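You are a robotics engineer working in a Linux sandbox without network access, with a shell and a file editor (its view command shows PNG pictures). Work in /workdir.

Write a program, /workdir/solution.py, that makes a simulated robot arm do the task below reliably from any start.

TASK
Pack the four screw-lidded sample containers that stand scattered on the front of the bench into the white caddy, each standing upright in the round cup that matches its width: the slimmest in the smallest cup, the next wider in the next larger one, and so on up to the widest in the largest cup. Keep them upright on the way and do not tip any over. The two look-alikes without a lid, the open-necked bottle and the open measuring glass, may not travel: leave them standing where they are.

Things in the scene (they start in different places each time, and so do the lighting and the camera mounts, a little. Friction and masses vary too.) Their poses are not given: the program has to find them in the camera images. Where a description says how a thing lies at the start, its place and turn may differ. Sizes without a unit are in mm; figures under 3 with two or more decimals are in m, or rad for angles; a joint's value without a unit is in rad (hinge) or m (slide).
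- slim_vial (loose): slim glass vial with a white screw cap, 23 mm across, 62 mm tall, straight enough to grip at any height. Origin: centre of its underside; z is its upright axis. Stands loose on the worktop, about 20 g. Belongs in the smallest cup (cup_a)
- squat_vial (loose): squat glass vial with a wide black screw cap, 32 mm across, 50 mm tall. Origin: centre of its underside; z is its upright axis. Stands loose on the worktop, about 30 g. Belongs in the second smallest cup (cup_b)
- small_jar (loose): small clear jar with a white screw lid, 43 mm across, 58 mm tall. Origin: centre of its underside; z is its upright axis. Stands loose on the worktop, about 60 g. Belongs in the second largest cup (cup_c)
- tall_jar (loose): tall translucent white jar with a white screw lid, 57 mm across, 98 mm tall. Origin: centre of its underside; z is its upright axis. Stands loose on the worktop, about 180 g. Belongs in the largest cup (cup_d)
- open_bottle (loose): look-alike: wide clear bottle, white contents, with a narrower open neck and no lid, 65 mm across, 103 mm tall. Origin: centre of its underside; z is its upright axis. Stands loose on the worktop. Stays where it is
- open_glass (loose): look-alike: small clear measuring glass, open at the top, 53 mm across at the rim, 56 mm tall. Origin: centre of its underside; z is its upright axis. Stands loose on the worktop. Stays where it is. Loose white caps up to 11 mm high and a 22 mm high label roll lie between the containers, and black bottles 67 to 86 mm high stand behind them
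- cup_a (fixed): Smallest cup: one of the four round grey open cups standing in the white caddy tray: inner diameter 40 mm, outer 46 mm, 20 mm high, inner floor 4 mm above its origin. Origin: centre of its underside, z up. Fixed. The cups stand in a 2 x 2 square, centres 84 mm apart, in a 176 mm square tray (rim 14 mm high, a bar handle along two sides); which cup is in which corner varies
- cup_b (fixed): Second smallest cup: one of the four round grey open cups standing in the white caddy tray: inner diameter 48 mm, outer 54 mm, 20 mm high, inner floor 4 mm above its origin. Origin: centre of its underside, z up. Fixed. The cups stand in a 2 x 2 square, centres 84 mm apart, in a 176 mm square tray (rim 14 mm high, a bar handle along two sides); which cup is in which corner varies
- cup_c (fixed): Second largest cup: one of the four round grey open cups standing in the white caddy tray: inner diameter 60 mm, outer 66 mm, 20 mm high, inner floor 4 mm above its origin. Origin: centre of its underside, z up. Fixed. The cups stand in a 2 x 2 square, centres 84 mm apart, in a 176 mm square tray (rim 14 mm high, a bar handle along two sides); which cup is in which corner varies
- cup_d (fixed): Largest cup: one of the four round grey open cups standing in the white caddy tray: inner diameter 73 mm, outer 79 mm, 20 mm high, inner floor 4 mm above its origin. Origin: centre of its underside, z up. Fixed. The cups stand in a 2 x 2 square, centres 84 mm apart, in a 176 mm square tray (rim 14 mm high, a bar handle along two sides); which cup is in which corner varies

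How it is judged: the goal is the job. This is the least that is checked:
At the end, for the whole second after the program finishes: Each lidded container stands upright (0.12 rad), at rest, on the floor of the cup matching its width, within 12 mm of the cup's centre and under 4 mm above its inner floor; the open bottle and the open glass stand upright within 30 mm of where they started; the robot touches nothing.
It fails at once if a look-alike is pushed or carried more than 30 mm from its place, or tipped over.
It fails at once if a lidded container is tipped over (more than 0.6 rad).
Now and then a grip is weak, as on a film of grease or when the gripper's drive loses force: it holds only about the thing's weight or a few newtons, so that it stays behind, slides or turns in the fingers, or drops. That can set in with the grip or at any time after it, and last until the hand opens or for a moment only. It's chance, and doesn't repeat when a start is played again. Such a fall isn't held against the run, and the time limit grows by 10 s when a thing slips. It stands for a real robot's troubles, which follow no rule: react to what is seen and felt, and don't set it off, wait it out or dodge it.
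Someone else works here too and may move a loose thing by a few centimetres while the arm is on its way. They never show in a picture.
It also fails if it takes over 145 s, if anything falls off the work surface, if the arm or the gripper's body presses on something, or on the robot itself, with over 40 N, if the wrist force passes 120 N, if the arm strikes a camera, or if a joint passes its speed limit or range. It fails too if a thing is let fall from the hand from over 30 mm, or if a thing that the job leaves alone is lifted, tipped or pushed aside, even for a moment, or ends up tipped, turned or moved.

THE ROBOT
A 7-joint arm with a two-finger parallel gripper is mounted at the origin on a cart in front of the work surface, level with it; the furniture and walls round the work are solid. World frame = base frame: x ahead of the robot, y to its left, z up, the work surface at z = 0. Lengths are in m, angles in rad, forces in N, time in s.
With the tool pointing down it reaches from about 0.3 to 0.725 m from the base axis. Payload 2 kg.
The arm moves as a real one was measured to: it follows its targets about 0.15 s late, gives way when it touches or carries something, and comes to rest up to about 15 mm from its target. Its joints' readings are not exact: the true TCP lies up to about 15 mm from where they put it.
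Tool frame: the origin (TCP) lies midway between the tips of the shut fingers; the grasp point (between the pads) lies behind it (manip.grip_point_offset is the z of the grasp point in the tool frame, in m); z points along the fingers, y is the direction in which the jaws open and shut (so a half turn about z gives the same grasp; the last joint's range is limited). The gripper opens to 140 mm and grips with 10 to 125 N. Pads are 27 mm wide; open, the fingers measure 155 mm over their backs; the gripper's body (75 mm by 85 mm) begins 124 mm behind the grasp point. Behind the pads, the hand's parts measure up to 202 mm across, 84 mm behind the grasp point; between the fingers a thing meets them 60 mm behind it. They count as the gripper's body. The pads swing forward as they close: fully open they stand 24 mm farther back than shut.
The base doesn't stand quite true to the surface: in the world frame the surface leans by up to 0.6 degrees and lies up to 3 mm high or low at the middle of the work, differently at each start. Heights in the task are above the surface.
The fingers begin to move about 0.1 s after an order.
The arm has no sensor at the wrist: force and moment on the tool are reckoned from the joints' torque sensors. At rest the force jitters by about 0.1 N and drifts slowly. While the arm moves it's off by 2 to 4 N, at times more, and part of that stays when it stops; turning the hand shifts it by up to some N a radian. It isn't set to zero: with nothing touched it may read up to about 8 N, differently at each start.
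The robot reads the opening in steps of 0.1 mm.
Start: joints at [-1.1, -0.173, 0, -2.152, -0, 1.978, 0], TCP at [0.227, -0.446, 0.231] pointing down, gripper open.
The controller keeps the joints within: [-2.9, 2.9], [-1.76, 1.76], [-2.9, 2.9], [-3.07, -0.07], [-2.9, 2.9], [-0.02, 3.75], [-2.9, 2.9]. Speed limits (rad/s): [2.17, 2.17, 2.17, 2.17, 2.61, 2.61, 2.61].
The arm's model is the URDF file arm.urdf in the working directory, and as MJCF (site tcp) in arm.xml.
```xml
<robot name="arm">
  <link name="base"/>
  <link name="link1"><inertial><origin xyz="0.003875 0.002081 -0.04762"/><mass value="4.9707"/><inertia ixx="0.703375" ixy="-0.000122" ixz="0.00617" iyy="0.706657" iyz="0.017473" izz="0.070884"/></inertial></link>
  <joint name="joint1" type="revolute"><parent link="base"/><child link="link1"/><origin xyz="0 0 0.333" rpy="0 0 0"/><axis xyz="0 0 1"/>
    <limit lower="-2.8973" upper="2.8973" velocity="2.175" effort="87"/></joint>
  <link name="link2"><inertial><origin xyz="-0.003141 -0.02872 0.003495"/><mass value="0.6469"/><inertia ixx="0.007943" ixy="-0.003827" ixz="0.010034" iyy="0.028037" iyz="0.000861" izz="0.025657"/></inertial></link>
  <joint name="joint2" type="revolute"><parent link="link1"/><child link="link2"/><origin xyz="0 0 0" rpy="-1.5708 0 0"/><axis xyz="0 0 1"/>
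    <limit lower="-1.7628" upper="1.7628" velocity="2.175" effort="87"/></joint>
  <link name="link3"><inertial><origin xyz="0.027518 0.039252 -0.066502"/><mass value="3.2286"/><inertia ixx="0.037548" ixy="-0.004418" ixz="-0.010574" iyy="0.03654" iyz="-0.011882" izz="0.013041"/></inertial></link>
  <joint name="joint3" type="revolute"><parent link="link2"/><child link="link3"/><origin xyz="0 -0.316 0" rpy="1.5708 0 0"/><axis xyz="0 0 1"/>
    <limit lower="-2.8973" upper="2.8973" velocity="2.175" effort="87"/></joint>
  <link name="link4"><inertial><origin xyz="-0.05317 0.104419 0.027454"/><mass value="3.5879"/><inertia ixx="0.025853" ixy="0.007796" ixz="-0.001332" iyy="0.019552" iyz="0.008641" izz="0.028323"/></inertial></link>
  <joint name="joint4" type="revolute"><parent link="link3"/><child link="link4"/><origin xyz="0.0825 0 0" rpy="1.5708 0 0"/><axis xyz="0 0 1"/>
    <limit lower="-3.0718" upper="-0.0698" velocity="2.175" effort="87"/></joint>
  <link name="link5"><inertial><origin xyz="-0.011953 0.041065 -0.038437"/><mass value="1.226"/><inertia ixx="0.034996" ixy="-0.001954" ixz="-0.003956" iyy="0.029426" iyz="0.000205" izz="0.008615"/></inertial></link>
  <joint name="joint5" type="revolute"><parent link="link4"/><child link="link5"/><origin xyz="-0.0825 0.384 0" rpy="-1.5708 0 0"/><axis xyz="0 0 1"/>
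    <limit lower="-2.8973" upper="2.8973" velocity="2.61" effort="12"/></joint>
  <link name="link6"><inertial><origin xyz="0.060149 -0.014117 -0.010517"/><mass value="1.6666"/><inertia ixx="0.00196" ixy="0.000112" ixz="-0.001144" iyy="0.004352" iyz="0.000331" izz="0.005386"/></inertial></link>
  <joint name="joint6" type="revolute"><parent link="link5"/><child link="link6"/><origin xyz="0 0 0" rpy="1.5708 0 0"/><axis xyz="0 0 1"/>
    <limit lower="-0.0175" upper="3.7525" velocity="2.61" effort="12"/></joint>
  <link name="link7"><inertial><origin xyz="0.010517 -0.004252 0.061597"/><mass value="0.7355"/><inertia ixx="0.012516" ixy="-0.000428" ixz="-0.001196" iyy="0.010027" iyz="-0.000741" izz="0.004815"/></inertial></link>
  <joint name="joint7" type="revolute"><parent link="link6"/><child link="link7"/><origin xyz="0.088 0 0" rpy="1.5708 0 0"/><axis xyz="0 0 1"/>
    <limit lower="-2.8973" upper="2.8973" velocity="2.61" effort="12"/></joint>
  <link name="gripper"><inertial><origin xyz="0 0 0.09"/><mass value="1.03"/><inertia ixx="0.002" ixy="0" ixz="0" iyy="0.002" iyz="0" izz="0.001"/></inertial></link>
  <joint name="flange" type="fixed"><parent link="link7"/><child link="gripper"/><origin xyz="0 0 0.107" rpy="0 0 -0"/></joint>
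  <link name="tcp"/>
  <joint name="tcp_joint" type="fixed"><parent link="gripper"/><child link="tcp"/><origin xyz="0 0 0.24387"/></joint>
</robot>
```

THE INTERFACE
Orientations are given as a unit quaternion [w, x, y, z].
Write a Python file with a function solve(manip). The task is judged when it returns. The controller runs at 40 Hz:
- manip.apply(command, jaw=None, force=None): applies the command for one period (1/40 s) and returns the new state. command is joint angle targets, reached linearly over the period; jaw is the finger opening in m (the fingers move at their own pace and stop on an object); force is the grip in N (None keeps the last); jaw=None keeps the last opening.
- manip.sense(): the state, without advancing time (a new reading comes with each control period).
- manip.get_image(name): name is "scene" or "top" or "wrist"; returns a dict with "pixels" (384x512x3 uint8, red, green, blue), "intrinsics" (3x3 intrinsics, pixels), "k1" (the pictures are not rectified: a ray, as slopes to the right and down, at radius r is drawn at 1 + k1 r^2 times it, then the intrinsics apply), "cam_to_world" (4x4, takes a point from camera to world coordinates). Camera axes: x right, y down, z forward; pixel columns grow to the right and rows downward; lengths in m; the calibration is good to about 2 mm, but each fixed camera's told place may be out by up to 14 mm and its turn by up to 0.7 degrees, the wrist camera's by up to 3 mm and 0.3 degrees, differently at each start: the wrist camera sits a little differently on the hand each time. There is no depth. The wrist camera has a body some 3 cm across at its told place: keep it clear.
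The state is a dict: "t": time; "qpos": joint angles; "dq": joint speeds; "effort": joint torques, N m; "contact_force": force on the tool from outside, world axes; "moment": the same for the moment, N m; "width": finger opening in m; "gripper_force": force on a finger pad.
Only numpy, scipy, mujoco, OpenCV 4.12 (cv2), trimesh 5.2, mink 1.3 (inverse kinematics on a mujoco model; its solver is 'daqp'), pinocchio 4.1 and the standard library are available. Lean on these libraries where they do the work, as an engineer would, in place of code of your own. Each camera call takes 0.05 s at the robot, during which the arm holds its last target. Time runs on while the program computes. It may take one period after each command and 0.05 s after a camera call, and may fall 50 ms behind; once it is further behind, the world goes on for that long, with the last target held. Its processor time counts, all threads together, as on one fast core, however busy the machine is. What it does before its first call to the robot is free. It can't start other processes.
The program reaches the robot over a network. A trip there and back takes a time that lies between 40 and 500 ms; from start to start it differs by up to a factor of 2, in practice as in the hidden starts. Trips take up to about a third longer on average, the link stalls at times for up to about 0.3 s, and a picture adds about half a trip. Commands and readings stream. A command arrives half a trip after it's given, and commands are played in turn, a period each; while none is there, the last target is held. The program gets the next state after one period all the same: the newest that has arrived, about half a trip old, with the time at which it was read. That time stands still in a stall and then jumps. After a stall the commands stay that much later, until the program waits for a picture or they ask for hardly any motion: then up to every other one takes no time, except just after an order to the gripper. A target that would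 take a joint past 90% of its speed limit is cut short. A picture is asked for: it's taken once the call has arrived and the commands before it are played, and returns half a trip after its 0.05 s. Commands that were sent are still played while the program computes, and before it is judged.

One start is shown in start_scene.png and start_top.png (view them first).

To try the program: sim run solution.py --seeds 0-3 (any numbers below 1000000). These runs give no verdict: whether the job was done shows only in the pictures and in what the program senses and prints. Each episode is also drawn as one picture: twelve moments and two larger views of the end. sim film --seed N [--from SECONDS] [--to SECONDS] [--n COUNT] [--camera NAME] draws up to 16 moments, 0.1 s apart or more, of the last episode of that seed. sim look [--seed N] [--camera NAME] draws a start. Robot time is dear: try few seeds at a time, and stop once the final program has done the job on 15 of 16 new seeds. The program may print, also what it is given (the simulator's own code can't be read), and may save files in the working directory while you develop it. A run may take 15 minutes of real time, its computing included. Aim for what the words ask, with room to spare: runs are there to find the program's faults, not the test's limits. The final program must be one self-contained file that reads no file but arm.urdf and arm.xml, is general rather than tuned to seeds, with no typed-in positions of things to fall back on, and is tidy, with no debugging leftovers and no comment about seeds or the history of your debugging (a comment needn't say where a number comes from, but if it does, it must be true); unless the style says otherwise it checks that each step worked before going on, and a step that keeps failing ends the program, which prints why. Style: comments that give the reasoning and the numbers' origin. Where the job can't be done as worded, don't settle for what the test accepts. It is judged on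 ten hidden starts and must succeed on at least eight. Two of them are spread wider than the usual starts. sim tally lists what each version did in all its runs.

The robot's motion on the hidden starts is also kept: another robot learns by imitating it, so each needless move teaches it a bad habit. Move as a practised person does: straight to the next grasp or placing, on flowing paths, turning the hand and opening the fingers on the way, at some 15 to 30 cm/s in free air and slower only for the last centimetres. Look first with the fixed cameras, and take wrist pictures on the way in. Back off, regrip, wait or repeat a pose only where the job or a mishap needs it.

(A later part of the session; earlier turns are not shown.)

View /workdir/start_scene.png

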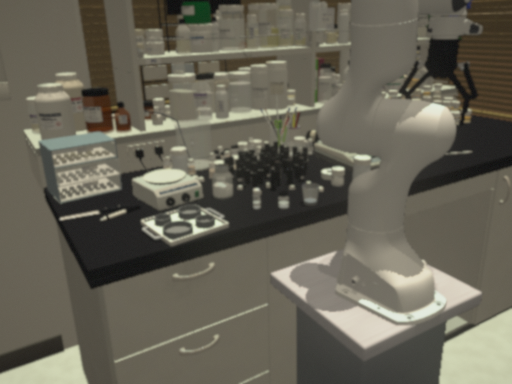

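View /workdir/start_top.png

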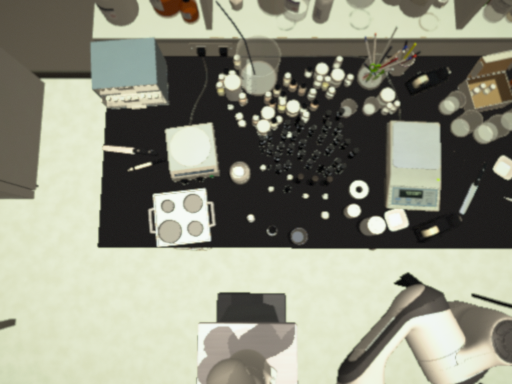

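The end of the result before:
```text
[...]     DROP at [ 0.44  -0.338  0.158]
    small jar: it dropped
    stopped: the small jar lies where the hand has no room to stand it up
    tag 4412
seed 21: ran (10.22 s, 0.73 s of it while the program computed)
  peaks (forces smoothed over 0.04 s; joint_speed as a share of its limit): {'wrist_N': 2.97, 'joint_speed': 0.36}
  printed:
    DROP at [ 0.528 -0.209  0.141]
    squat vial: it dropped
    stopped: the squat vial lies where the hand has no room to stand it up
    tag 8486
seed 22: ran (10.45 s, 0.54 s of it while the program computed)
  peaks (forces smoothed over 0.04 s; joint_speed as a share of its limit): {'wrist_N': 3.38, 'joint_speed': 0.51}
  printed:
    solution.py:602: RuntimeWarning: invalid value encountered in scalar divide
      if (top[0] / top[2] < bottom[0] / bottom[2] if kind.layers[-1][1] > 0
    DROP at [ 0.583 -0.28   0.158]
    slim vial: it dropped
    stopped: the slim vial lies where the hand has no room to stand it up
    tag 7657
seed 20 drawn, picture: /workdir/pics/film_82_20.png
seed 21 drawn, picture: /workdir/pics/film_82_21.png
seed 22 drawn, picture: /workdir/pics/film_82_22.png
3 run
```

```bash
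cd /workdir/dev; cat > replay.py <<'EOF'
import sys;sys.path.insert(0,'/workdir')
import os;os.chdir('/workdir')
import pickle,numpy as np,solution as S
class Play:
    def __init__(s,tag): s.log,s.pics,_,_=pickle.load(open(f'data/run_{tag}.pkl','rb'));s.i=0;s.j=0;s.st=pickle.load(open('data/s0.pkl','rb'))['s']
    def sense(s): return s.st
    def apply(s,c,j=None,f=None): s.st=s.log[s.i][2];s.i+=1;return s.st
    def get_image(s,n): p=s.pics[s.j];s.j+=1;s.st=p[3];s.i=p[0];return p[2]
if __name__=='__main__':
  np.set_printoptions(precision=3,suppress=True)
  otr=S.tilted_room;ocf=S.Arm.can_follow;n=[0]
  def tr(g,o,d):
    r=otr(g,o,d);n[0]+=1
    if n[0]<12: print('room',g,round(r,4))
    return r
  def cf(a,g):
    r=ocf(a,g);print('follow',g[-1],r);return r
  S.tilted_room=tr;S.Arm.can_follow=cf
  for t in sys.argv[1:]:
    n[0]=0
    try: S.solve(Play(t))
    except IndexError: print('end of log')
EOF
python replay.py 4412 8486 7657 2>&1 | head -80; python -c "
import cv2,numpy as np
r=[cv2.imread('../pics/r%s.png'%t)[:384,1024:] if 0 else cv2.imread('../pics/r%s.png'%t) for t in ('4412','8486','7657')]
cv2.imwrite('../pics/z.png',np.vstack([np.hstack([a[:384,1536:],a[384:768,:1024]]) for a in r]))"
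```

View /workdir/pics/z.png

```text
/workdir/solution.py:602: RuntimeWarning: invalid value encountered in scalar divide
  if (top[0] / top[2] < bottom[0] / bottom[2] if kind.layers[-1][1] > 0
small jar: it dropped
room [ 0.482 -0.512  0.013 -0.881 -0.524] 0.0
room [ 0.482 -0.512  0.013 -0.881 -0.785] 0.0
room [ 0.482 -0.512  0.013  2.26   0.785] 0.0
room [ 0.482 -0.512  0.013 -0.881 -0.349] 0.0
room [ 0.482 -0.512  0.013 -0.881 -1.047] 0.0
stopped: the small jar lies where the hand has no room to stand it up
squat vial: it dropped
room [ 0.481 -0.099  0.012 -0.86  -0.524] 0.0
room [ 0.481 -0.099  0.012 -0.86  -0.785] -0.0017
room [ 0.481 -0.099  0.012  2.281  0.785] -0.0017
room [ 0.481 -0.099  0.012 -0.86  -0.349] 0.0
room [ 0.481 -0.099  0.012 -0.86  -1.047] 0.0
stopped: the squat vial lies where the hand has no room to stand it up
slim vial: it dropped
room [ 0.586 -0.194  0.011 -1.643 -0.524] 0.0
room [ 0.586 -0.194  0.011 -1.643 -0.785] 0.0
room [ 0.586 -0.194  0.011  1.498  0.785] 0.0
room [ 0.586 -0.194  0.011 -1.643 -0.349] 0.0
room [ 0.586 -0.194  0.011 -1.643 -1.047] 0.0
stopped: the slim vial lies where the hand has no room to stand it up
```

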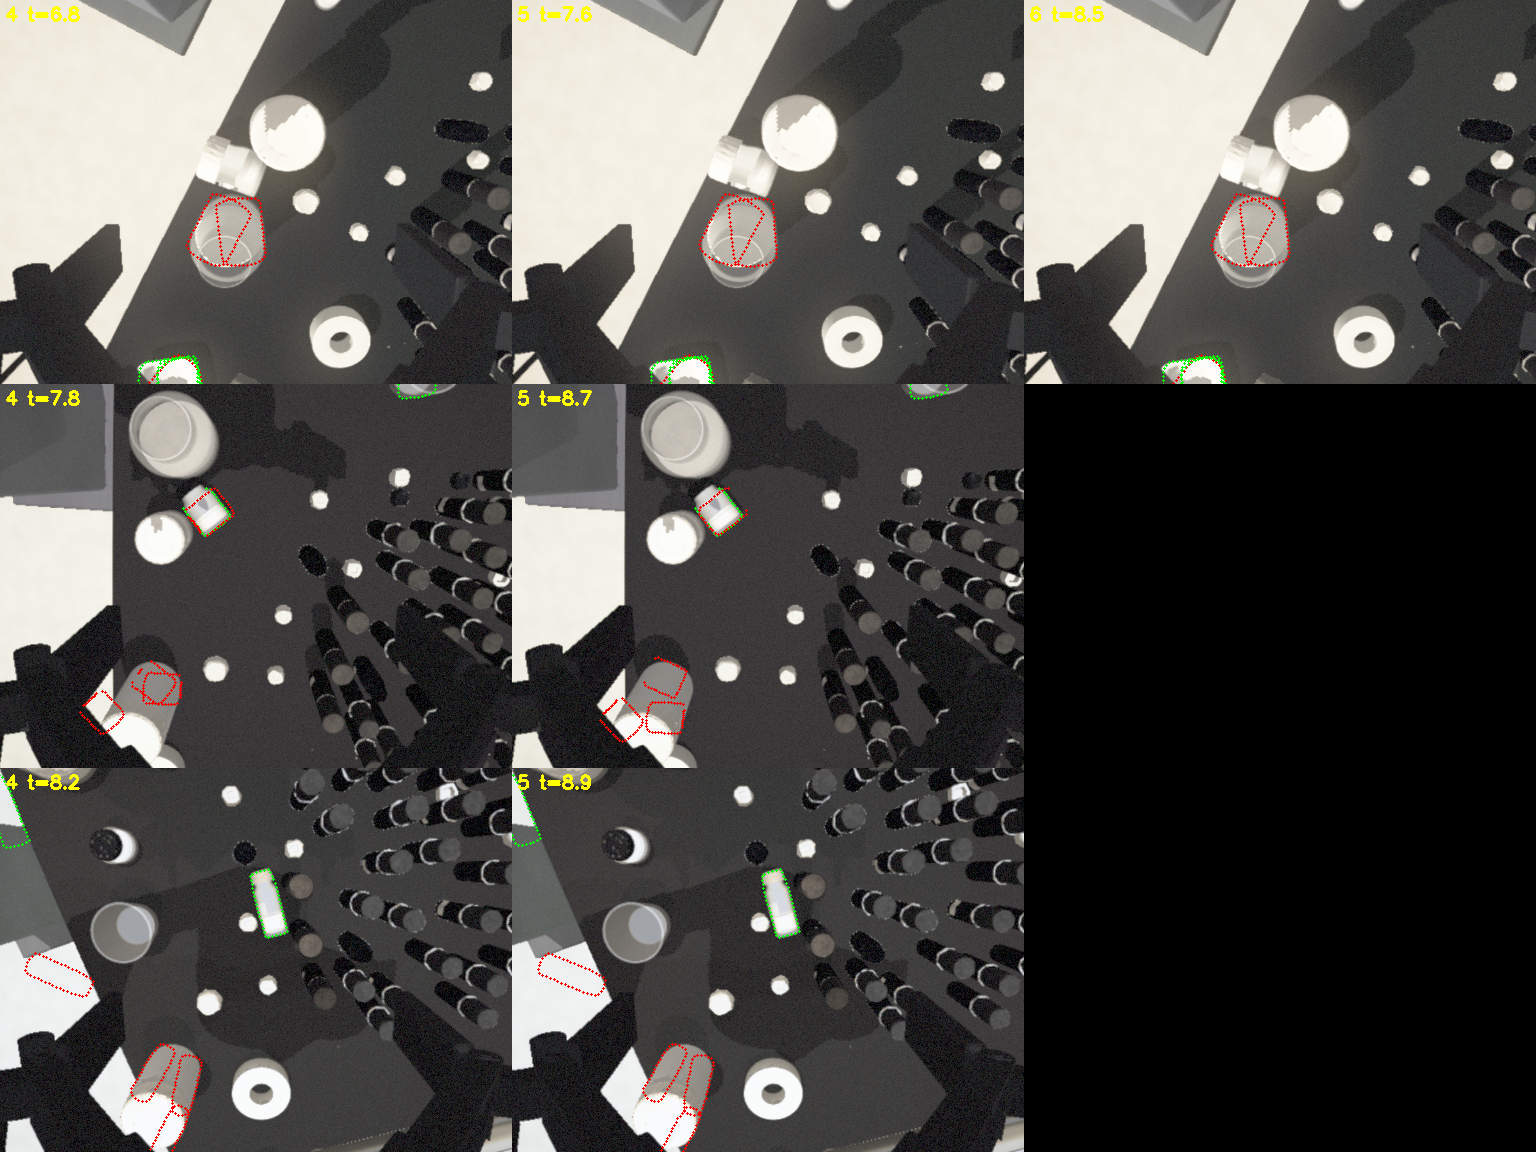

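```bash
cd /workdir; wc -l solution.py; sed -n 1,620p solution.py
```

```bash
cd /workdir; sed -n 620,1250p solution.py
```

```text
1278 solution.py
"""Pack the four lidded sample containers into the caddy's matching cups.

One picture from the top camera tells which thing is which and maps the clutter. That is only
good to a couple of centimetres and the cups leave 8 mm all round, so each container gets three
wrist pictures: on the way in, in the closed hand, and above its cup. Container and cup are thus
measured by the same camera from close by, and the error of its mount cancels.

Units are m, rad, N and s. A "goal" is a hand pose (x, y, z, yaw, tilt): tilt is a turn about the
jaw axis away from pointing straight down.
"""
from dataclasses import dataclass

import cv2
import mink
import mujoco
import numpy as np
from scipy.ndimage import gaussian_filter1d, uniform_filter1d
from scipy.optimize import linear_sum_assignment
from scipy.spatial import ConvexHull
from scipy.spatial.transform import Rotation

cv2.setNumThreads(1)  # the processor time of all threads is charged, so more would gain nothing

MM = 1e-3
DT = 1 / 40
UP = np.array([0, 0, 1.0])


class Mishap(Exception):
    """A step did not work, but another try may."""


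class Failure(Exception):
    """The job cannot go on."""


# ------------------------------------------------------------------------------------ geometry

def pose(position, yaw=0.0, tilt=0.0):
    frame = np.eye(4)
    frame[:3, :3] = Rotation.from_euler("ZY", [yaw, tilt]).as_matrix()
    frame[:3, 3] = position
    return frame


def hand_pose(goal):
    return pose(goal[:3], *goal[3:]) @ np.diag([1.0, -1, -1, 1])


def transform(frame, points):
    return points @ frame[:3, :3].T + frame[:3, 3]


def turned(*rings):
    """Points on a solid of revolution, from (height, radius) pairs in mm."""
    a = np.linspace(0, 2 * np.pi, 40, endpoint=False)
    return MM * np.concatenate(
        [np.c_[r * np.cos(a), r * np.sin(a), np.full(len(a), z)] for z, r in rings])


def apart(a, b):
    return np.linalg.norm(np.asarray(a)[..., :2] - np.asarray(b)[..., :2], axis=-1)


# ---------------------------------------------------------------------------------- the things

@dataclass(eq=False)
class Kind:
    name: str
    radius: float
    height: float
    layers: list             # convex parts as (points, shade), painted in order; 0 black, 1 white
    cup_radius: float = 0.0  # outer radius of its cup; 0 for a thing that stays
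    grip_height: float = 0.0

    @property
    def points(self):
        return np.concatenate([points for points, _ in self.layers])


# Radii, heights and cups are the task's. The profiles were fitted to wrist pictures, the shades
# to top pictures. Grips are as deep as leaves the fingertips some 10 mm above a cup's rim, which
# is 16 mm above its floor; the tall jar is held just above its middle.
SLIM = Kind("slim vial", 11.5 * MM, 62 * MM,
            [(turned((0, 11), (44, 11.2)), 0.6), (turned((3, 10), (20, 10)), 0.8),
             (turned((50, 9.2), (60, 9.2)), 0.95)], 23 * MM, 27 * MM)
SQUAT = Kind("squat vial", 16 * MM, 50 * MM,
             [(turned((0, 14), (2, 15.3), (32, 15.3), (37, 11)), 0.7),
              (turned((3, 14), (14, 14)), 1.0), (turned((37, 13.1), (50, 13.1)), 0.0)],
             27 * MM, 25 * MM)
SMALL = Kind("small jar", 21.5 * MM, 58 * MM,
             [(turned((0, 20.8), (3, 21.2), (45, 21.2)), 0.45), (turned((54.5, 21.2)), 1.0)],
             33 * MM, 27 * MM)
TALL = Kind("tall jar", 28.5 * MM, 98 * MM,
            [(turned((0, 27.8), (3, 28.7), (80, 28.7)), 0.4), (turned((95, 27.7)), 1.0)],
            39.5 * MM, 55 * MM)
BOTTLE = Kind("open bottle", 32.5 * MM, 103 * MM,
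              [(turned((0, 31), (3, 32.5), (65, 32.5), (103, 20)), 0.4),
               (turned((35, 29)), 0.8), (turned((45, 16)), 0.9)])
GLASS = Kind("open glass", 26.5 * MM, 56 * MM,
             [(turned((0, 18), (56, 26.5)), 0.25), (turned((4, 17)), 0.5)])
ROLL = Kind("label roll", 33 * MM, 22 * MM,
            [(turned((0, 32), (22, 32)), 0.5), (turned((22, 32)), 1.0), (turned((22, 11)), 0.1)])
LIDDED = [SLIM, SQUAT, SMALL, TALL]

# The caddy, in a frame at the middle of its underside. The heights of the outlines were fitted to
# wrist pictures; the floor's is where containers were felt to touch down.
CORNERS = 42 * MM * np.array([[1, 1, 0], [-1, 1, 0], [-1, -1, 0], [1, -1, 0]])
TRAY = np.concatenate([CORNERS * 88 / 42 + z * MM * UP for z in (3, 14.5)])
CUP_FLOOR = 10.5 * MM
CUP_DEPTH = 16 * MM


def cup_points(corner, radius):
    return turned((8, radius / MM), (23, radius / MM)) + corner


def pad_retreat(opening):
    """How far the pads stand behind the TCP: they swing on an arc, 24 mm back when fully open."""
    return 24 * MM * (opening / 0.14) ** 2


def finger_parts(opening):
    """Pads, inner and outer links as convex point sets in the tool frame, matched to pictures."""
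    half, back = opening / 2 / MM, pad_retreat(opening) / MM
    slabs = [(13.5, [(half, back), (half + 7.5, back), (half + 7.5, back + 70), (half, back + 70)]),
             (17, [(half, back + 70), (half + 22, back + 70), (22, 185), (6, 185)]),
             (12, [(half + 10, back + 70), (half + 33, back + 72), (66, 170), (45, 170)])]
    return [MM * np.array([[x, side * y, -z] for x in (-depth, depth) for y, z in outline])
            for depth, outline in slabs for side in (-1, 1)]


# -------------------------------------------------------------------------------------- vision

def sample(image, pixels):
    pixels = pixels.astype(np.float32)
    return cv2.remap(image, pixels[..., 0], pixels[..., 1], cv2.INTER_LINEAR)


def paint(image, pixels, value):
    corners = cv2.convexHull(np.round(pixels * 16).astype(np.int32))
    cv2.fillConvexPoly(image, corners, float(value), shift=4)


def disc(radius):
    return cv2.getStructuringElement(cv2.MORPH_ELLIPSE, (2 * radius + 1,) * 2)


def crop(image, corner, size):
    """A window of the image, zero where it reaches over the border."""
    shift = np.array([[1.0, 0, -corner[0]], [0, 1, -corner[1]]])
    return cv2.warpAffine(image, shift, (int(size[0]), int(size[1])), flags=cv2.INTER_NEAREST)


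class View:
    """A picture with its camera.

    `tone` runs from 0 on the black bench to 1 on white. A stark view counts all that is clearly
    lighter than the bench as white. That suits things which span many pixels: their outline says
    enough, and the arm's shadow across them no longer matters.
    """

    def __init__(self, shot, stark):
        self.lens, self.k1, self.camera = shot["intrinsics"], shot["k1"], shot["cam_to_world"]
        self.eye, self.stark = self.camera[:3, 3], stark
        self.colour = shot["pixels"].astype(np.float32)
        self.gray = cv2.cvtColor(self.colour, cv2.COLOR_RGB2GRAY)
        # Glare lifts the bench's level unevenly, so take the local one: an opening 10 cm wide
        # removes every container. It leaves the tray and the floor, hence the ceiling.
        coarse = cv2.resize(self.gray, None, fx=1 / 8, fy=1 / 8, interpolation=cv2.INTER_AREA)
        n = int(0.1 * self.lens[0, 0] / self.eye[2] / 8) | 1
        bench = np.minimum(cv2.morphologyEx(coarse, cv2.MORPH_OPEN, np.ones((n, n))),
                           np.percentile(coarse, 15) + 45)
        bench = cv2.resize(bench, self.gray.shape[::-1])
        if stark:
            tone = (self.gray - bench - 15) / 35
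        else:
            tone = (self.gray - bench) / (np.percentile(self.gray[::4, ::4], 99) - bench)
        self.tone = np.clip(tone, 0, 1).astype(np.float32)
        self.visible = np.ones_like(self.gray)

    def project(self, points):
        local = (points - self.eye) @ self.camera[:3, :3]
        slope = local[..., :2] / local[..., 2:]
        # Far outside the picture the distortion formula would fold back, hence the cap.
        stretch = 1 + self.k1 * np.minimum((slope ** 2).sum(-1, keepdims=True), 2)
        return slope * stretch * self.lens[[0, 1], [0, 1]] + self.lens[:2, 2]

    def lift(self, pixels, height):
        """Where the rays through the pixels meet the level plane at this height."""
        slope = cv2.undistortPoints(np.asarray(pixels, float).reshape(-1, 1, 2), self.lens,
                                    np.array([self.k1, 0, 0, 0]))[:, 0]
        ray = np.c_[slope, np.ones(len(slope))] @ self.camera[:3, :3].T
        return self.eye + ray * ((height - self.eye[2]) / ray[:, 2])[:, None]

    def scale(self, point):
        """Pixels per metre at this point."""
        return self.lens[0, 0] / ((point - self.eye) @ self.camera[:3, 2])

    def shows(self, point):
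        return sample(self.visible, self.project(point)[None, None])[0, 0] > 0.5

    def hide(self, solids, margin=5):
        """Leave out what these convex solids cover; the margin takes up the mount's error."""
        covered = np.zeros(self.gray.shape, np.uint8)
        for points in solids:
            paint(covered, self.project(points), 1)
        self.visible[cv2.dilate(covered, disc(margin)) > 0] = 0


def draw(view, layers, frame):
    """How a thing would look: (picture, mask with a rim of bench, pixel of their corner)."""
    fine = 1 if view.stark else 4  # from afar things span few pixels: draw finer, then shrink
    rim = max(2, int(4 * MM * view.scale(frame[:3, 3])))
    outlines = [view.project(transform(frame, points)) for points, _ in layers]
    corner = np.floor(np.concatenate(outlines).min(0) - rim).astype(int)
    size = np.ceil(np.concatenate(outlines).max(0) + rim).astype(int) - corner + 1
    picture, body = np.zeros((2, *size[::-1] * fine), np.float32)
    for pixels, (_, shade) in zip(outlines, layers):
        pixels = (pixels - corner + 0.5) * fine - 0.5
        paint(picture, pixels, shade > 0 if view.stark else shade)
        paint(body, pixels, 1)
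    picture, body = (cv2.resize(a, tuple(size), interpolation=cv2.INTER_AREA)
                     for a in (picture, body))
    mask = cv2.dilate((body > 0.5).astype(np.float32), disc(rim))
    return cv2.GaussianBlur(picture, (0, 0), 0.8), mask, corner


def match(view, layers, frame, reach):
    """Slide a thing's drawing up to `reach` about `frame`; the (misfit, frame) minima, best first.

    The misfit is the squared difference as a share of the drawing's own: 1 on the bare bench.
    """
    drawing, mask, corner = draw(view, layers, frame)
    step = 2 if view.stark else 1  # close-ups have pixels to spare; the edge fit uses them all
    span = step * int(np.ceil(reach * view.scale(frame[:3, 3]) / step))
    size = np.array(drawing.shape[::-1]) + 2 * span
    tone, visible = (crop(a, corner - span, size)[::step, ::step]
                     for a in (view.tone, view.visible))
    drawing, mask = drawing[::step, ::step], mask[::step, ::step]

    def slide(image, pattern):
        return cv2.matchTemplate(image, pattern, cv2.TM_CCORR)

    tone = tone * visible
    shown = np.maximum(slide(visible, mask * drawing ** 2), 1e-6)
    overlap, energy = slide(tone, mask * drawing), slide(tone ** 2, mask)
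    # Shadow dims a thing to about half, so the drawing may be dimmed to match.
    gain = 1.0 if view.stark else np.clip(overlap / shown, 0.45, 1.15)
    misfit = (energy - 2 * gain * overlap) / (gain ** 2 * shown) + 1
    misfit[shown < 0.35 * (mask * drawing ** 2).sum()] = 1
    rows, columns = np.nonzero((misfit <= cv2.erode(misfit, np.ones((5, 5)))) & (misfit < 0.8))
    padded, found = np.pad(misfit, 1, "reflect"), []
    for i in np.argsort(misfit[rows, columns])[:3]:
        # A parabola through the minimum's neighbours gives the fraction of a pixel.
        near = padded[rows[i]:rows[i] + 3, columns[i]:columns[i] + 3]
        fraction = [(a - c) / (2 * (a - 2 * b + c) + 1e-6) for a, b, c in (near[1], near[:, 1])]
        shift = step * (np.array([columns[i], rows[i]]) + fraction) - span
        moved = frame.copy()
        moved[:3, 3] = view.lift(view.project(frame[:3, 3]) + shift, frame[2, 3])[0]
        found.append((float(near[1, 1]), moved))
    return found


def search(view, layers, frames, reach, count, allowed=lambda position: True):
    """The best distinct matches about several frames, each drawn anew where it was found."""
    rough = sorted((m for frame in frames for m in match(view, layers, frame, reach)),
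                   key=lambda m: m[0])
    found = []
    for misfit, frame in rough:
        if allowed(frame[:3, 3]) and all(apart(frame[:3, 3], f[:3, 3]) > 15 * MM for _, f in found):
            # From afar a fraction of a pixel decides between kinds, so that takes two rounds.
            for _ in range(1 if view.stark else 2):
                misfit, frame = (match(view, layers, frame, 6 * MM) + [(misfit, frame)])[0]
            found.append((misfit, frame))
        if len(found) == count:
            break
    return sorted(found, key=lambda m: m[0])


def silhouette(view, points, frame):
    """Even samples of a convex solid's outline: body points, pixels and outward normals."""
    pixels = view.project(transform(frame, points))
    loop = cv2.convexHull(pixels.astype(np.float32), returnPoints=False)[:, 0]
    loop = np.r_[loop, loop[0]]
    along = np.r_[0, np.cumsum(np.linalg.norm(np.diff(pixels[loop], axis=0), axis=1))]
    at = np.linspace(0, along[-1], int(np.clip(along[-1] / 4, 40, 120)), endpoint=False)
    both = np.stack([np.interp(at, along, c) for c in np.c_[points, pixels][loop].T], 1)
    tangent = np.roll(both[:, 3:], -1, 0) - np.roll(both[:, 3:], 1, 0)
    normal = tangent[:, ::-1] * [1, -1] / np.linalg.norm(tangent, axis=1, keepdims=True)
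    return both[:, :3], both[:, 3:], normal


def container_edges(view, kind, frame):
    """Body points on a container's outline, with normals that point from light to dark."""
    light = np.concatenate([points for points, shade in kind.layers if shade > 0])
    points, pixels, normals = silhouette(view, light, frame)
    if kind.layers[-1][1] > 0:
        return points, normals
    # A black cap is lost against the bench. It shows only as a bite out of the light body.
    cap_points, cap_pixels, cap_normals = silhouette(view, kind.layers[-1][0], frame)
    bare = ((pixels[:, None] - cap_pixels) * cap_normals).sum(-1).max(1) > 2
    bite = ((cap_pixels[:, None] - pixels) * normals).sum(-1).max(1) < -2
    return np.r_[points[bare], cap_points[bite]], np.r_[normals[bare], -cap_normals[bite]]


def caddy_edges(view, cups, frame):
    """The same for the caddy: the tray is lighter than the bench, the cups darker than the tray."""
    points, _, normals = silhouette(view, TRAY, frame)
    for kind, corner in cups.items():
        more, _, outward = silhouette(view, cup_points(corner, kind.cup_radius), frame)
        points, normals = np.r_[points, more], np.r_[normals, -outward]
    return points, normals


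def find_steps(view, pixels, normals, reach, faint):
    """Along each normal, the offset of the nearest strong light-to-dark step, and whether found.

    `faint` is for white seen against white: it accepts weaker steps, and in either direction.
    """
    at = np.arange(-reach - 3, reach + 3.01, 0.5)
    profile = sample(view.gray, pixels[:, None] + normals[:, None] * at[:, None])
< truncated lines 324-353 >
...    offset, found = find_steps(view, pixels, normals, reach, faint)
        shift = np.stack([((view.project(world + 1e-4 * axis) - pixels) * normals).sum(1) / 1e-4
                          for axis in np.eye(3)], 1)
        jacobian = np.c_[shift, np.cross(world - frame[:3, 3], shift)]
        step = np.zeros(6)
        for softness in (reach, reach / 2, reach / 4, reach / 4):
            # Errors of the model's shape are shared along the outline, so all samples together
            # count for a mean error of 0.2 px however many there are.
            weight = found / (1 + ((offset - jacobian @ step) / softness) ** 2)
            weight /= 0.2 ** 2 * len(weight)
            step = np.linalg.solve(jacobian.T * weight @ jacobian + np.diag(stiffness),
                                   jacobian.T * weight @ offset - stiffness * moved)
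        frame[:3, 3] += step[:3]
        frame[:3, :3] = Rotation.from_rotvec(step[3:]).as_matrix() @ frame[:3, :3]
        moved += step
    return frame, float(np.mean(found & (abs(offset - jacobian @ step) < 1.5)))


# ---------------------------------------------------------------------------- the scene's model

REACH = 0.77       # the task's 0.725 m plus the top camera's error
BENCH_PLAY = 4 * MM  # the bench is up to 3 mm high or low, and leans


@dataclass(eq=False)
class Thing:
    kind: Kind
    frame: np.ndarray
    rivals: list           # the next best places for it in the top picture
    measured: bool = False  # seen by the wrist camera, so known in the arm's own coordinates
    lost: bool = False      # dropped or missing: `frame` is only a guess
    packed: bool = False

    @property
    def position(self):
        return self.frame[:3, 3]


class Scene:
    """What stands where: first read from the top picture, then kept up by the wrist pictures."""

    def __init__(self, top_shot, side_shot):
        top, stark = View(top_shot, stark=False), View(top_shot, stark=True)
        self.find_bench(top)
        for view in top, stark:
            view.tone *= self.bench_area  # the white floor must not pass for a thing
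        self.find_caddy(stark)
        self.find_things(top, View(side_shot, stark=False))
        self.find_clutter(top)
        self.caddy_measured = False
        self.top_errors = [np.zeros(3)]
        self.levels = [0.0]

    @property
    def level(self):
        """The bench's height. One thing's apparent size gives it to 3 mm, so take the mean."""
        return np.mean(self.levels)

    def find_bench(self, top):
        """The worktop is the convex hull of the largest dark region."""
        _, dark = cv2.threshold(top.gray.astype(np.uint8), 0, 1,
                                cv2.THRESH_BINARY_INV | cv2.THRESH_OTSU)
        _, labels, stats, _ = cv2.connectedComponentsWithStats(
            cv2.morphologyEx(dark, cv2.MORPH_OPEN, disc(2)))
        rows, columns = np.nonzero(labels == 1 + np.argmax(stats[1:, cv2.CC_STAT_AREA]))
        outline = cv2.convexHull(np.c_[columns, rows].astype(np.int32))[:, 0]
        self.bench = top.lift(outline, 0)[:, :2].astype(np.float32)
        self.bench_area = np.zeros_like(dark)
        paint(self.bench_area, outline, 1)

    def find_caddy(self, top):
        """Of the white squares in reach, the caddy is the one with four cups' rims in it."""
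        def tray_edges(frame):
            return silhouette(top, TRAY, frame)[::2]

        # The tray is square, so a quarter turn covers all; the cups are told apart afterwards.
        turns = [pose([0.55, y, 0], yaw) for y in (-0.4, 0, 0.4)
                 for yaw in np.radians(np.arange(-45, 45, 9))]
        best = 0.1  # the caddy's rims have a contrast of 0.2 and more, plain white has none
        self.caddy = None
        for _, rough in search(top, [(TRAY, 1.0)], turns, 0.2, 5, self.within_reach):
            frame, _ = fit(top, tray_edges, rough, [0.02, 0.02, 0, 0, 0, 0.2], (4, 3, 2, 2))
            contrast = np.zeros((4, 4))
            for i, j in np.ndindex(4, 4):
                _, pixels, out = silhouette(top, cup_points(CORNERS[j], LIDDED[i].cup_radius), frame)
                outside, inside = sample(top.gray, np.stack([pixels + out, pixels - out]))
                contrast[i, j] = np.log((outside + 20) / (inside + 20)).mean()
            kinds, corners = linear_sum_assignment(-contrast)
            if contrast[kinds, corners].mean() > best:
                best = contrast[kinds, corners].mean()
                self.caddy, self.cups = frame, dict(zip(LIDDED, CORNERS[corners]))
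        if self.caddy is None:
            raise Failure("the caddy is not in the top picture")

    def within_reach(self, position):
        return self.inside_bench(position) > 0 and apart(position, [0, 0]) < REACH

    def inside_bench(self, position):
        """Distance from the worktop's edge, negative beyond it."""
        return cv2.pointPolygonTest(self.bench, (float(position[0]), float(position[1])), True)

    def on_open_bench(self, position):
        from_caddy = abs(transform(np.linalg.inv(self.caddy), position)[:2]).max()
        return self.within_reach(position) and from_caddy > 88 * MM

    def find_things(self, top, side):
        # Perspective changes little within a 16 cm tile, so one drawing serves for each.
        tiles = [pose([x, y, 0]) for x in np.arange(0.32, REACH + 0.08, 0.16)
                 for y in np.arange(-0.64, 0.65, 0.16)
                 if np.hypot(x, y) < REACH + 0.11 and self.inside_bench([x, y]) > -0.11]
        kinds = LIDDED + [BOTTLE, GLASS, ROLL]
        found = {kind: search(top, kind.layers, tiles, 82 * MM, 4, self.on_open_bench)
                 for kind in kinds}
        # From above, the slim vial is much like a loose cap; from the side it is not. Things hide
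        # each other there, so that view only gets a small vote.
        found[SLIM] = [(misfit + 0.08 * min([m for m, _ in search(
            side, SLIM.layers, [frame], 25 * MM, 2)] + [0.5]), frame) for misfit, frame in found[SLIM]]
        # Each place holds one thing, which settles the tall jar against the bottle.
        places = []
        for kind in kinds:
            for _, frame in found[kind]:
                if all(apart(frame[:3, 3], place) > 25 * MM for place in places):
                    places.append(frame[:3, 3])
        options = [[min((m for m in found[kind] if apart(m[1][:3, 3], place) <= 25 * MM),
                        key=lambda m: m[0], default=(9, None)) for place in places]
                   for kind in kinds]
        _, choice = linear_sum_assignment([[misfit for misfit, _ in row] for row in options])
        self.things = []
        for kind, row, chosen in zip(kinds, options, choice):
            misfit, frame = row[chosen]
            rivals = sorted((m for j, m in enumerate(row)
                             if j not in choice[:len(LIDDED)] and m[0] < misfit + 0.1),
                            key=lambda m: m[0])
            if misfit < (0.8 if kind in LIDDED else 0.2):
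                self.things.append(Thing(kind, frame, [frame for _, frame in rivals]))
            elif kind in LIDDED:
                raise Failure(f"the {kind.name} is not in the top picture")

    def find_clutter(self, top):
        """All else that is not bare bench, as obstacle discs (x, y, radius, top)."""
        known = np.zeros_like(self.bench_area)
        for thing in self.things:
            paint(known, top.project(transform(thing.frame, thing.kind.points)), 1)
        for stretch in ([1.25, 1, 1], [1, 1.25, 1]):  # the handles may be on either pair of sides
            paint(known, top.project(transform(self.caddy, TRAY * stretch)), 1)
        known = cv2.dilate(known, disc(3))
        area = cv2.erode(self.bench_area, disc(3))

        # The black bottles show as glints and as narrow spots darker than the bench round them,
        # whether that is lit or in shadow. Dark spots that touch a known thing are its shadow.
        gray = cv2.GaussianBlur(top.gray, (0, 0), 0.7)
        bare = cv2.erode((top.tone < 0.08).astype(np.float32), disc(1)) * area
        level = (cv2.blur(gray * bare, (15, 15)) + 1e-2) / (cv2.blur(bare, (15, 15)) + 1e-4)
        spots = cv2.morphologyEx(np.where(bare > 0, gray, np.minimum(gray, level)),
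                                 cv2.MORPH_BLACKHAT, disc(4)) > 5
        _, labels = cv2.connectedComponents(spots.astype(np.uint8))
        dark = spots & ~np.isin(labels, labels[known > 0])
        # Light blobs of a cap's size are caps.
        _, labels, stats, centres = cv2.connectedComponentsWithStats(
            (top.tone > 0.3).astype(np.uint8))
        across = stats[:, 2:4].max(1) / top.scale(self.caddy[:3, 3])
        small = [i for i in np.flatnonzero((across > 14 * MM) & (across < 34 * MM))
                 if not known[labels == i].any()]
        caps = cv2.dilate(np.isin(labels, small).astype(np.uint8), disc(3))
        solid = (dark | (top.tone > 0.13)) & (area > 0) & (known == 0) & (caps == 0)

        rows, columns = np.nonzero(solid)
        cells = np.unique(np.round(top.lift(np.c_[columns, rows], 0.03)[:, :2] / 0.012), axis=0)
        # Heights cannot be seen from above, so all but the caps count as tall as the tallest thing.
        discs = [[*0.012 * cell, 5 * MM, BOTTLE.height] for cell in cells]
        discs += [[*top.lift(centres[i], 0.01)[0, :2], 11 * MM, 11 * MM] for i in small]
        self.clutter = np.array(discs)[apart(discs, [0, 0]) < REACH + 0.1]

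    def cup(self, kind):
        """The middle of the floor of this container's cup."""
        # The bench leans, so its height here is judged by the caddy as much as by the containers.
        bench = (self.level + self.caddy[2, 3]) / 2
        return np.r_[transform(self.caddy, self.cups[kind])[:2], bench + CUP_FLOOR]

    def register(self, error):
        """Move all that only the top camera has seen by the median of its errors found so far."""
        before = np.median(self.top_errors, axis=0)
        self.top_errors.append(error * [1, 1, 0] + before)
        change = np.median(self.top_errors, axis=0) - before
        for thing in self.things:
            if not thing.measured:
                for frame in [thing.frame] + thing.rivals:
                    frame[:3, 3] += change
        if not self.caddy_measured:
            self.caddy[:3, 3] += change
        self.clutter[:, :2] += change[:2]
        self.bench += change[:2].astype(np.float32)

    def doubt(self, thing):
        """A container is not in its place: try the top picture's next best, or give it up as lost."""
        if thing.measured or not thing.rivals:
            thing.lost = True
            return
        wrong, thing.frame = thing.frame, thing.rivals.pop(0)
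        for other in self.things:  # whatever was thought to be there was mixed up with it
            if other is not thing and apart(other.position, thing.position) < 25 * MM:
                other.frame, other.measured = wrong, False

    def add_clutter(self, places):
        self.clutter = np.r_[self.clutter, [[*place, 5 * MM, BOTTLE.height] for place in places]]

    def locate(self, view, thing, reach):
        """Find a standing thing in a wrist picture, up to `reach` from where it was. True if seen."""
        def free(position):
            return all(apart(position, other.position) > other.kind.radius
                       for other in self.things if other is not thing)

        start = pose([*thing.position[:2], self.level])
        steps = (0,) if reach < 0.05 else (-2 / 3 * reach, 0, 2 / 3 * reach)
        tiles = [pose([x, y, 0]) @ start for x in steps for y in steps]
        best, best_score = None, -np.inf
        for misfit, frame in search(view, thing.kind.layers, tiles, 1.1 * reach / len(steps), 2, free):
            frame, support = fit(view, lambda f: container_edges(view, thing.kind, f), frame,
                                 [0.01, 0.01, BENCH_PLAY, 0, 0, 0])
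            # Of two equally good finds, the one nearer the expected place wins.
            score = support - misfit - 3 * apart(frame[:3, 3], thing.position)
            if support > 0.6 and misfit < 0.5 and score > best_score:
                best, best_score = frame, score
        if best is None:
            return False
        if thing.kind in LIDDED:
            self.levels.append(best[2, 3])
        best[:3, 3] = view.lift(view.project(best[:3, 3]), self.level)[0]
        error, first = best[:3, 3] - thing.position, not thing.measured
        thing.frame, thing.measured = best, True
        if first:
            self.register(error)
        return True

    def locate_lying(self, view, thing):
        """Find a toppled container anywhere on the open bench in a wrist picture. True if seen."""
        kind, centre = thing.kind, view.lift(view.lens[:2, 2], self.level)[0]
        light = np.concatenate([points for points, shade in kind.layers if shade > 0])
        length = light[:, 2].max()
        steps = np.arange(-0.24, 0.25, 0.12)
        tiles = [pose(centre + [x, y, kind.radius], heading, np.pi / 2) for x in steps for y in steps
                 for heading in np.radians(np.arange(0, 180, 15))
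                 if view.shows(centre + [x, y, 0]) or x * x + y * y < 0.04]
        best, best_score = None, -np.inf
        for misfit, frame in search(view, kind.layers, tiles, 62 * MM, 6, self.on_open_bench):
            # The outline hardly tells the ends apart. A white lid is warmer in colour than the
            # glass, and under a black one the glass is dimmer than the contents at the bottom.
            ends = transform(frame, np.array([[[-kind.radius, y, z * length] for y in (-0.003, 0.003)
                                               for z in zs] for zs in ((0.1, 0.2), (0.85, 0.92))]))
            bottom, top = sample(view.colour, view.project(ends)).mean(1)
            if (top[0] / top[2] < bottom[0] / bottom[2] if kind.layers[-1][1] > 0
                    else top.sum() > bottom.sum()):
                frame = frame @ pose(length * UP, np.pi, np.pi)
            frame, support = fit(view, lambda f: container_edges(view, kind, f), frame,
                                 [0.01, 0.01, 2 * MM, 0, 0, 0.3], (8, 5, 3, 2))
            if support > 0.6 and misfit < 0.3 and support - misfit > best_score:
                best, best_score = frame, support - misfit
        if best is not None:
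            thing.frame = best
        return best is not None

    def stands_in_cup(self, view, kind):
        """The share of a container's outline that shows where it would if it stood in its cup.

        On recorded pictures this was 0.58 or more for filled cups and 0.62 or less for empty ones.
        """
        frame, support = fit(view, lambda f: silhouette(view, kind.points, f)[::2],
                             pose(self.cup(kind)), [3 * MM, 3 * MM, 0, 0, 0, 0], (9, 5, 3, 2), True)
        return support if apart(frame[:3, 3], self.cup(kind)) < 10 * MM else 0.0
```

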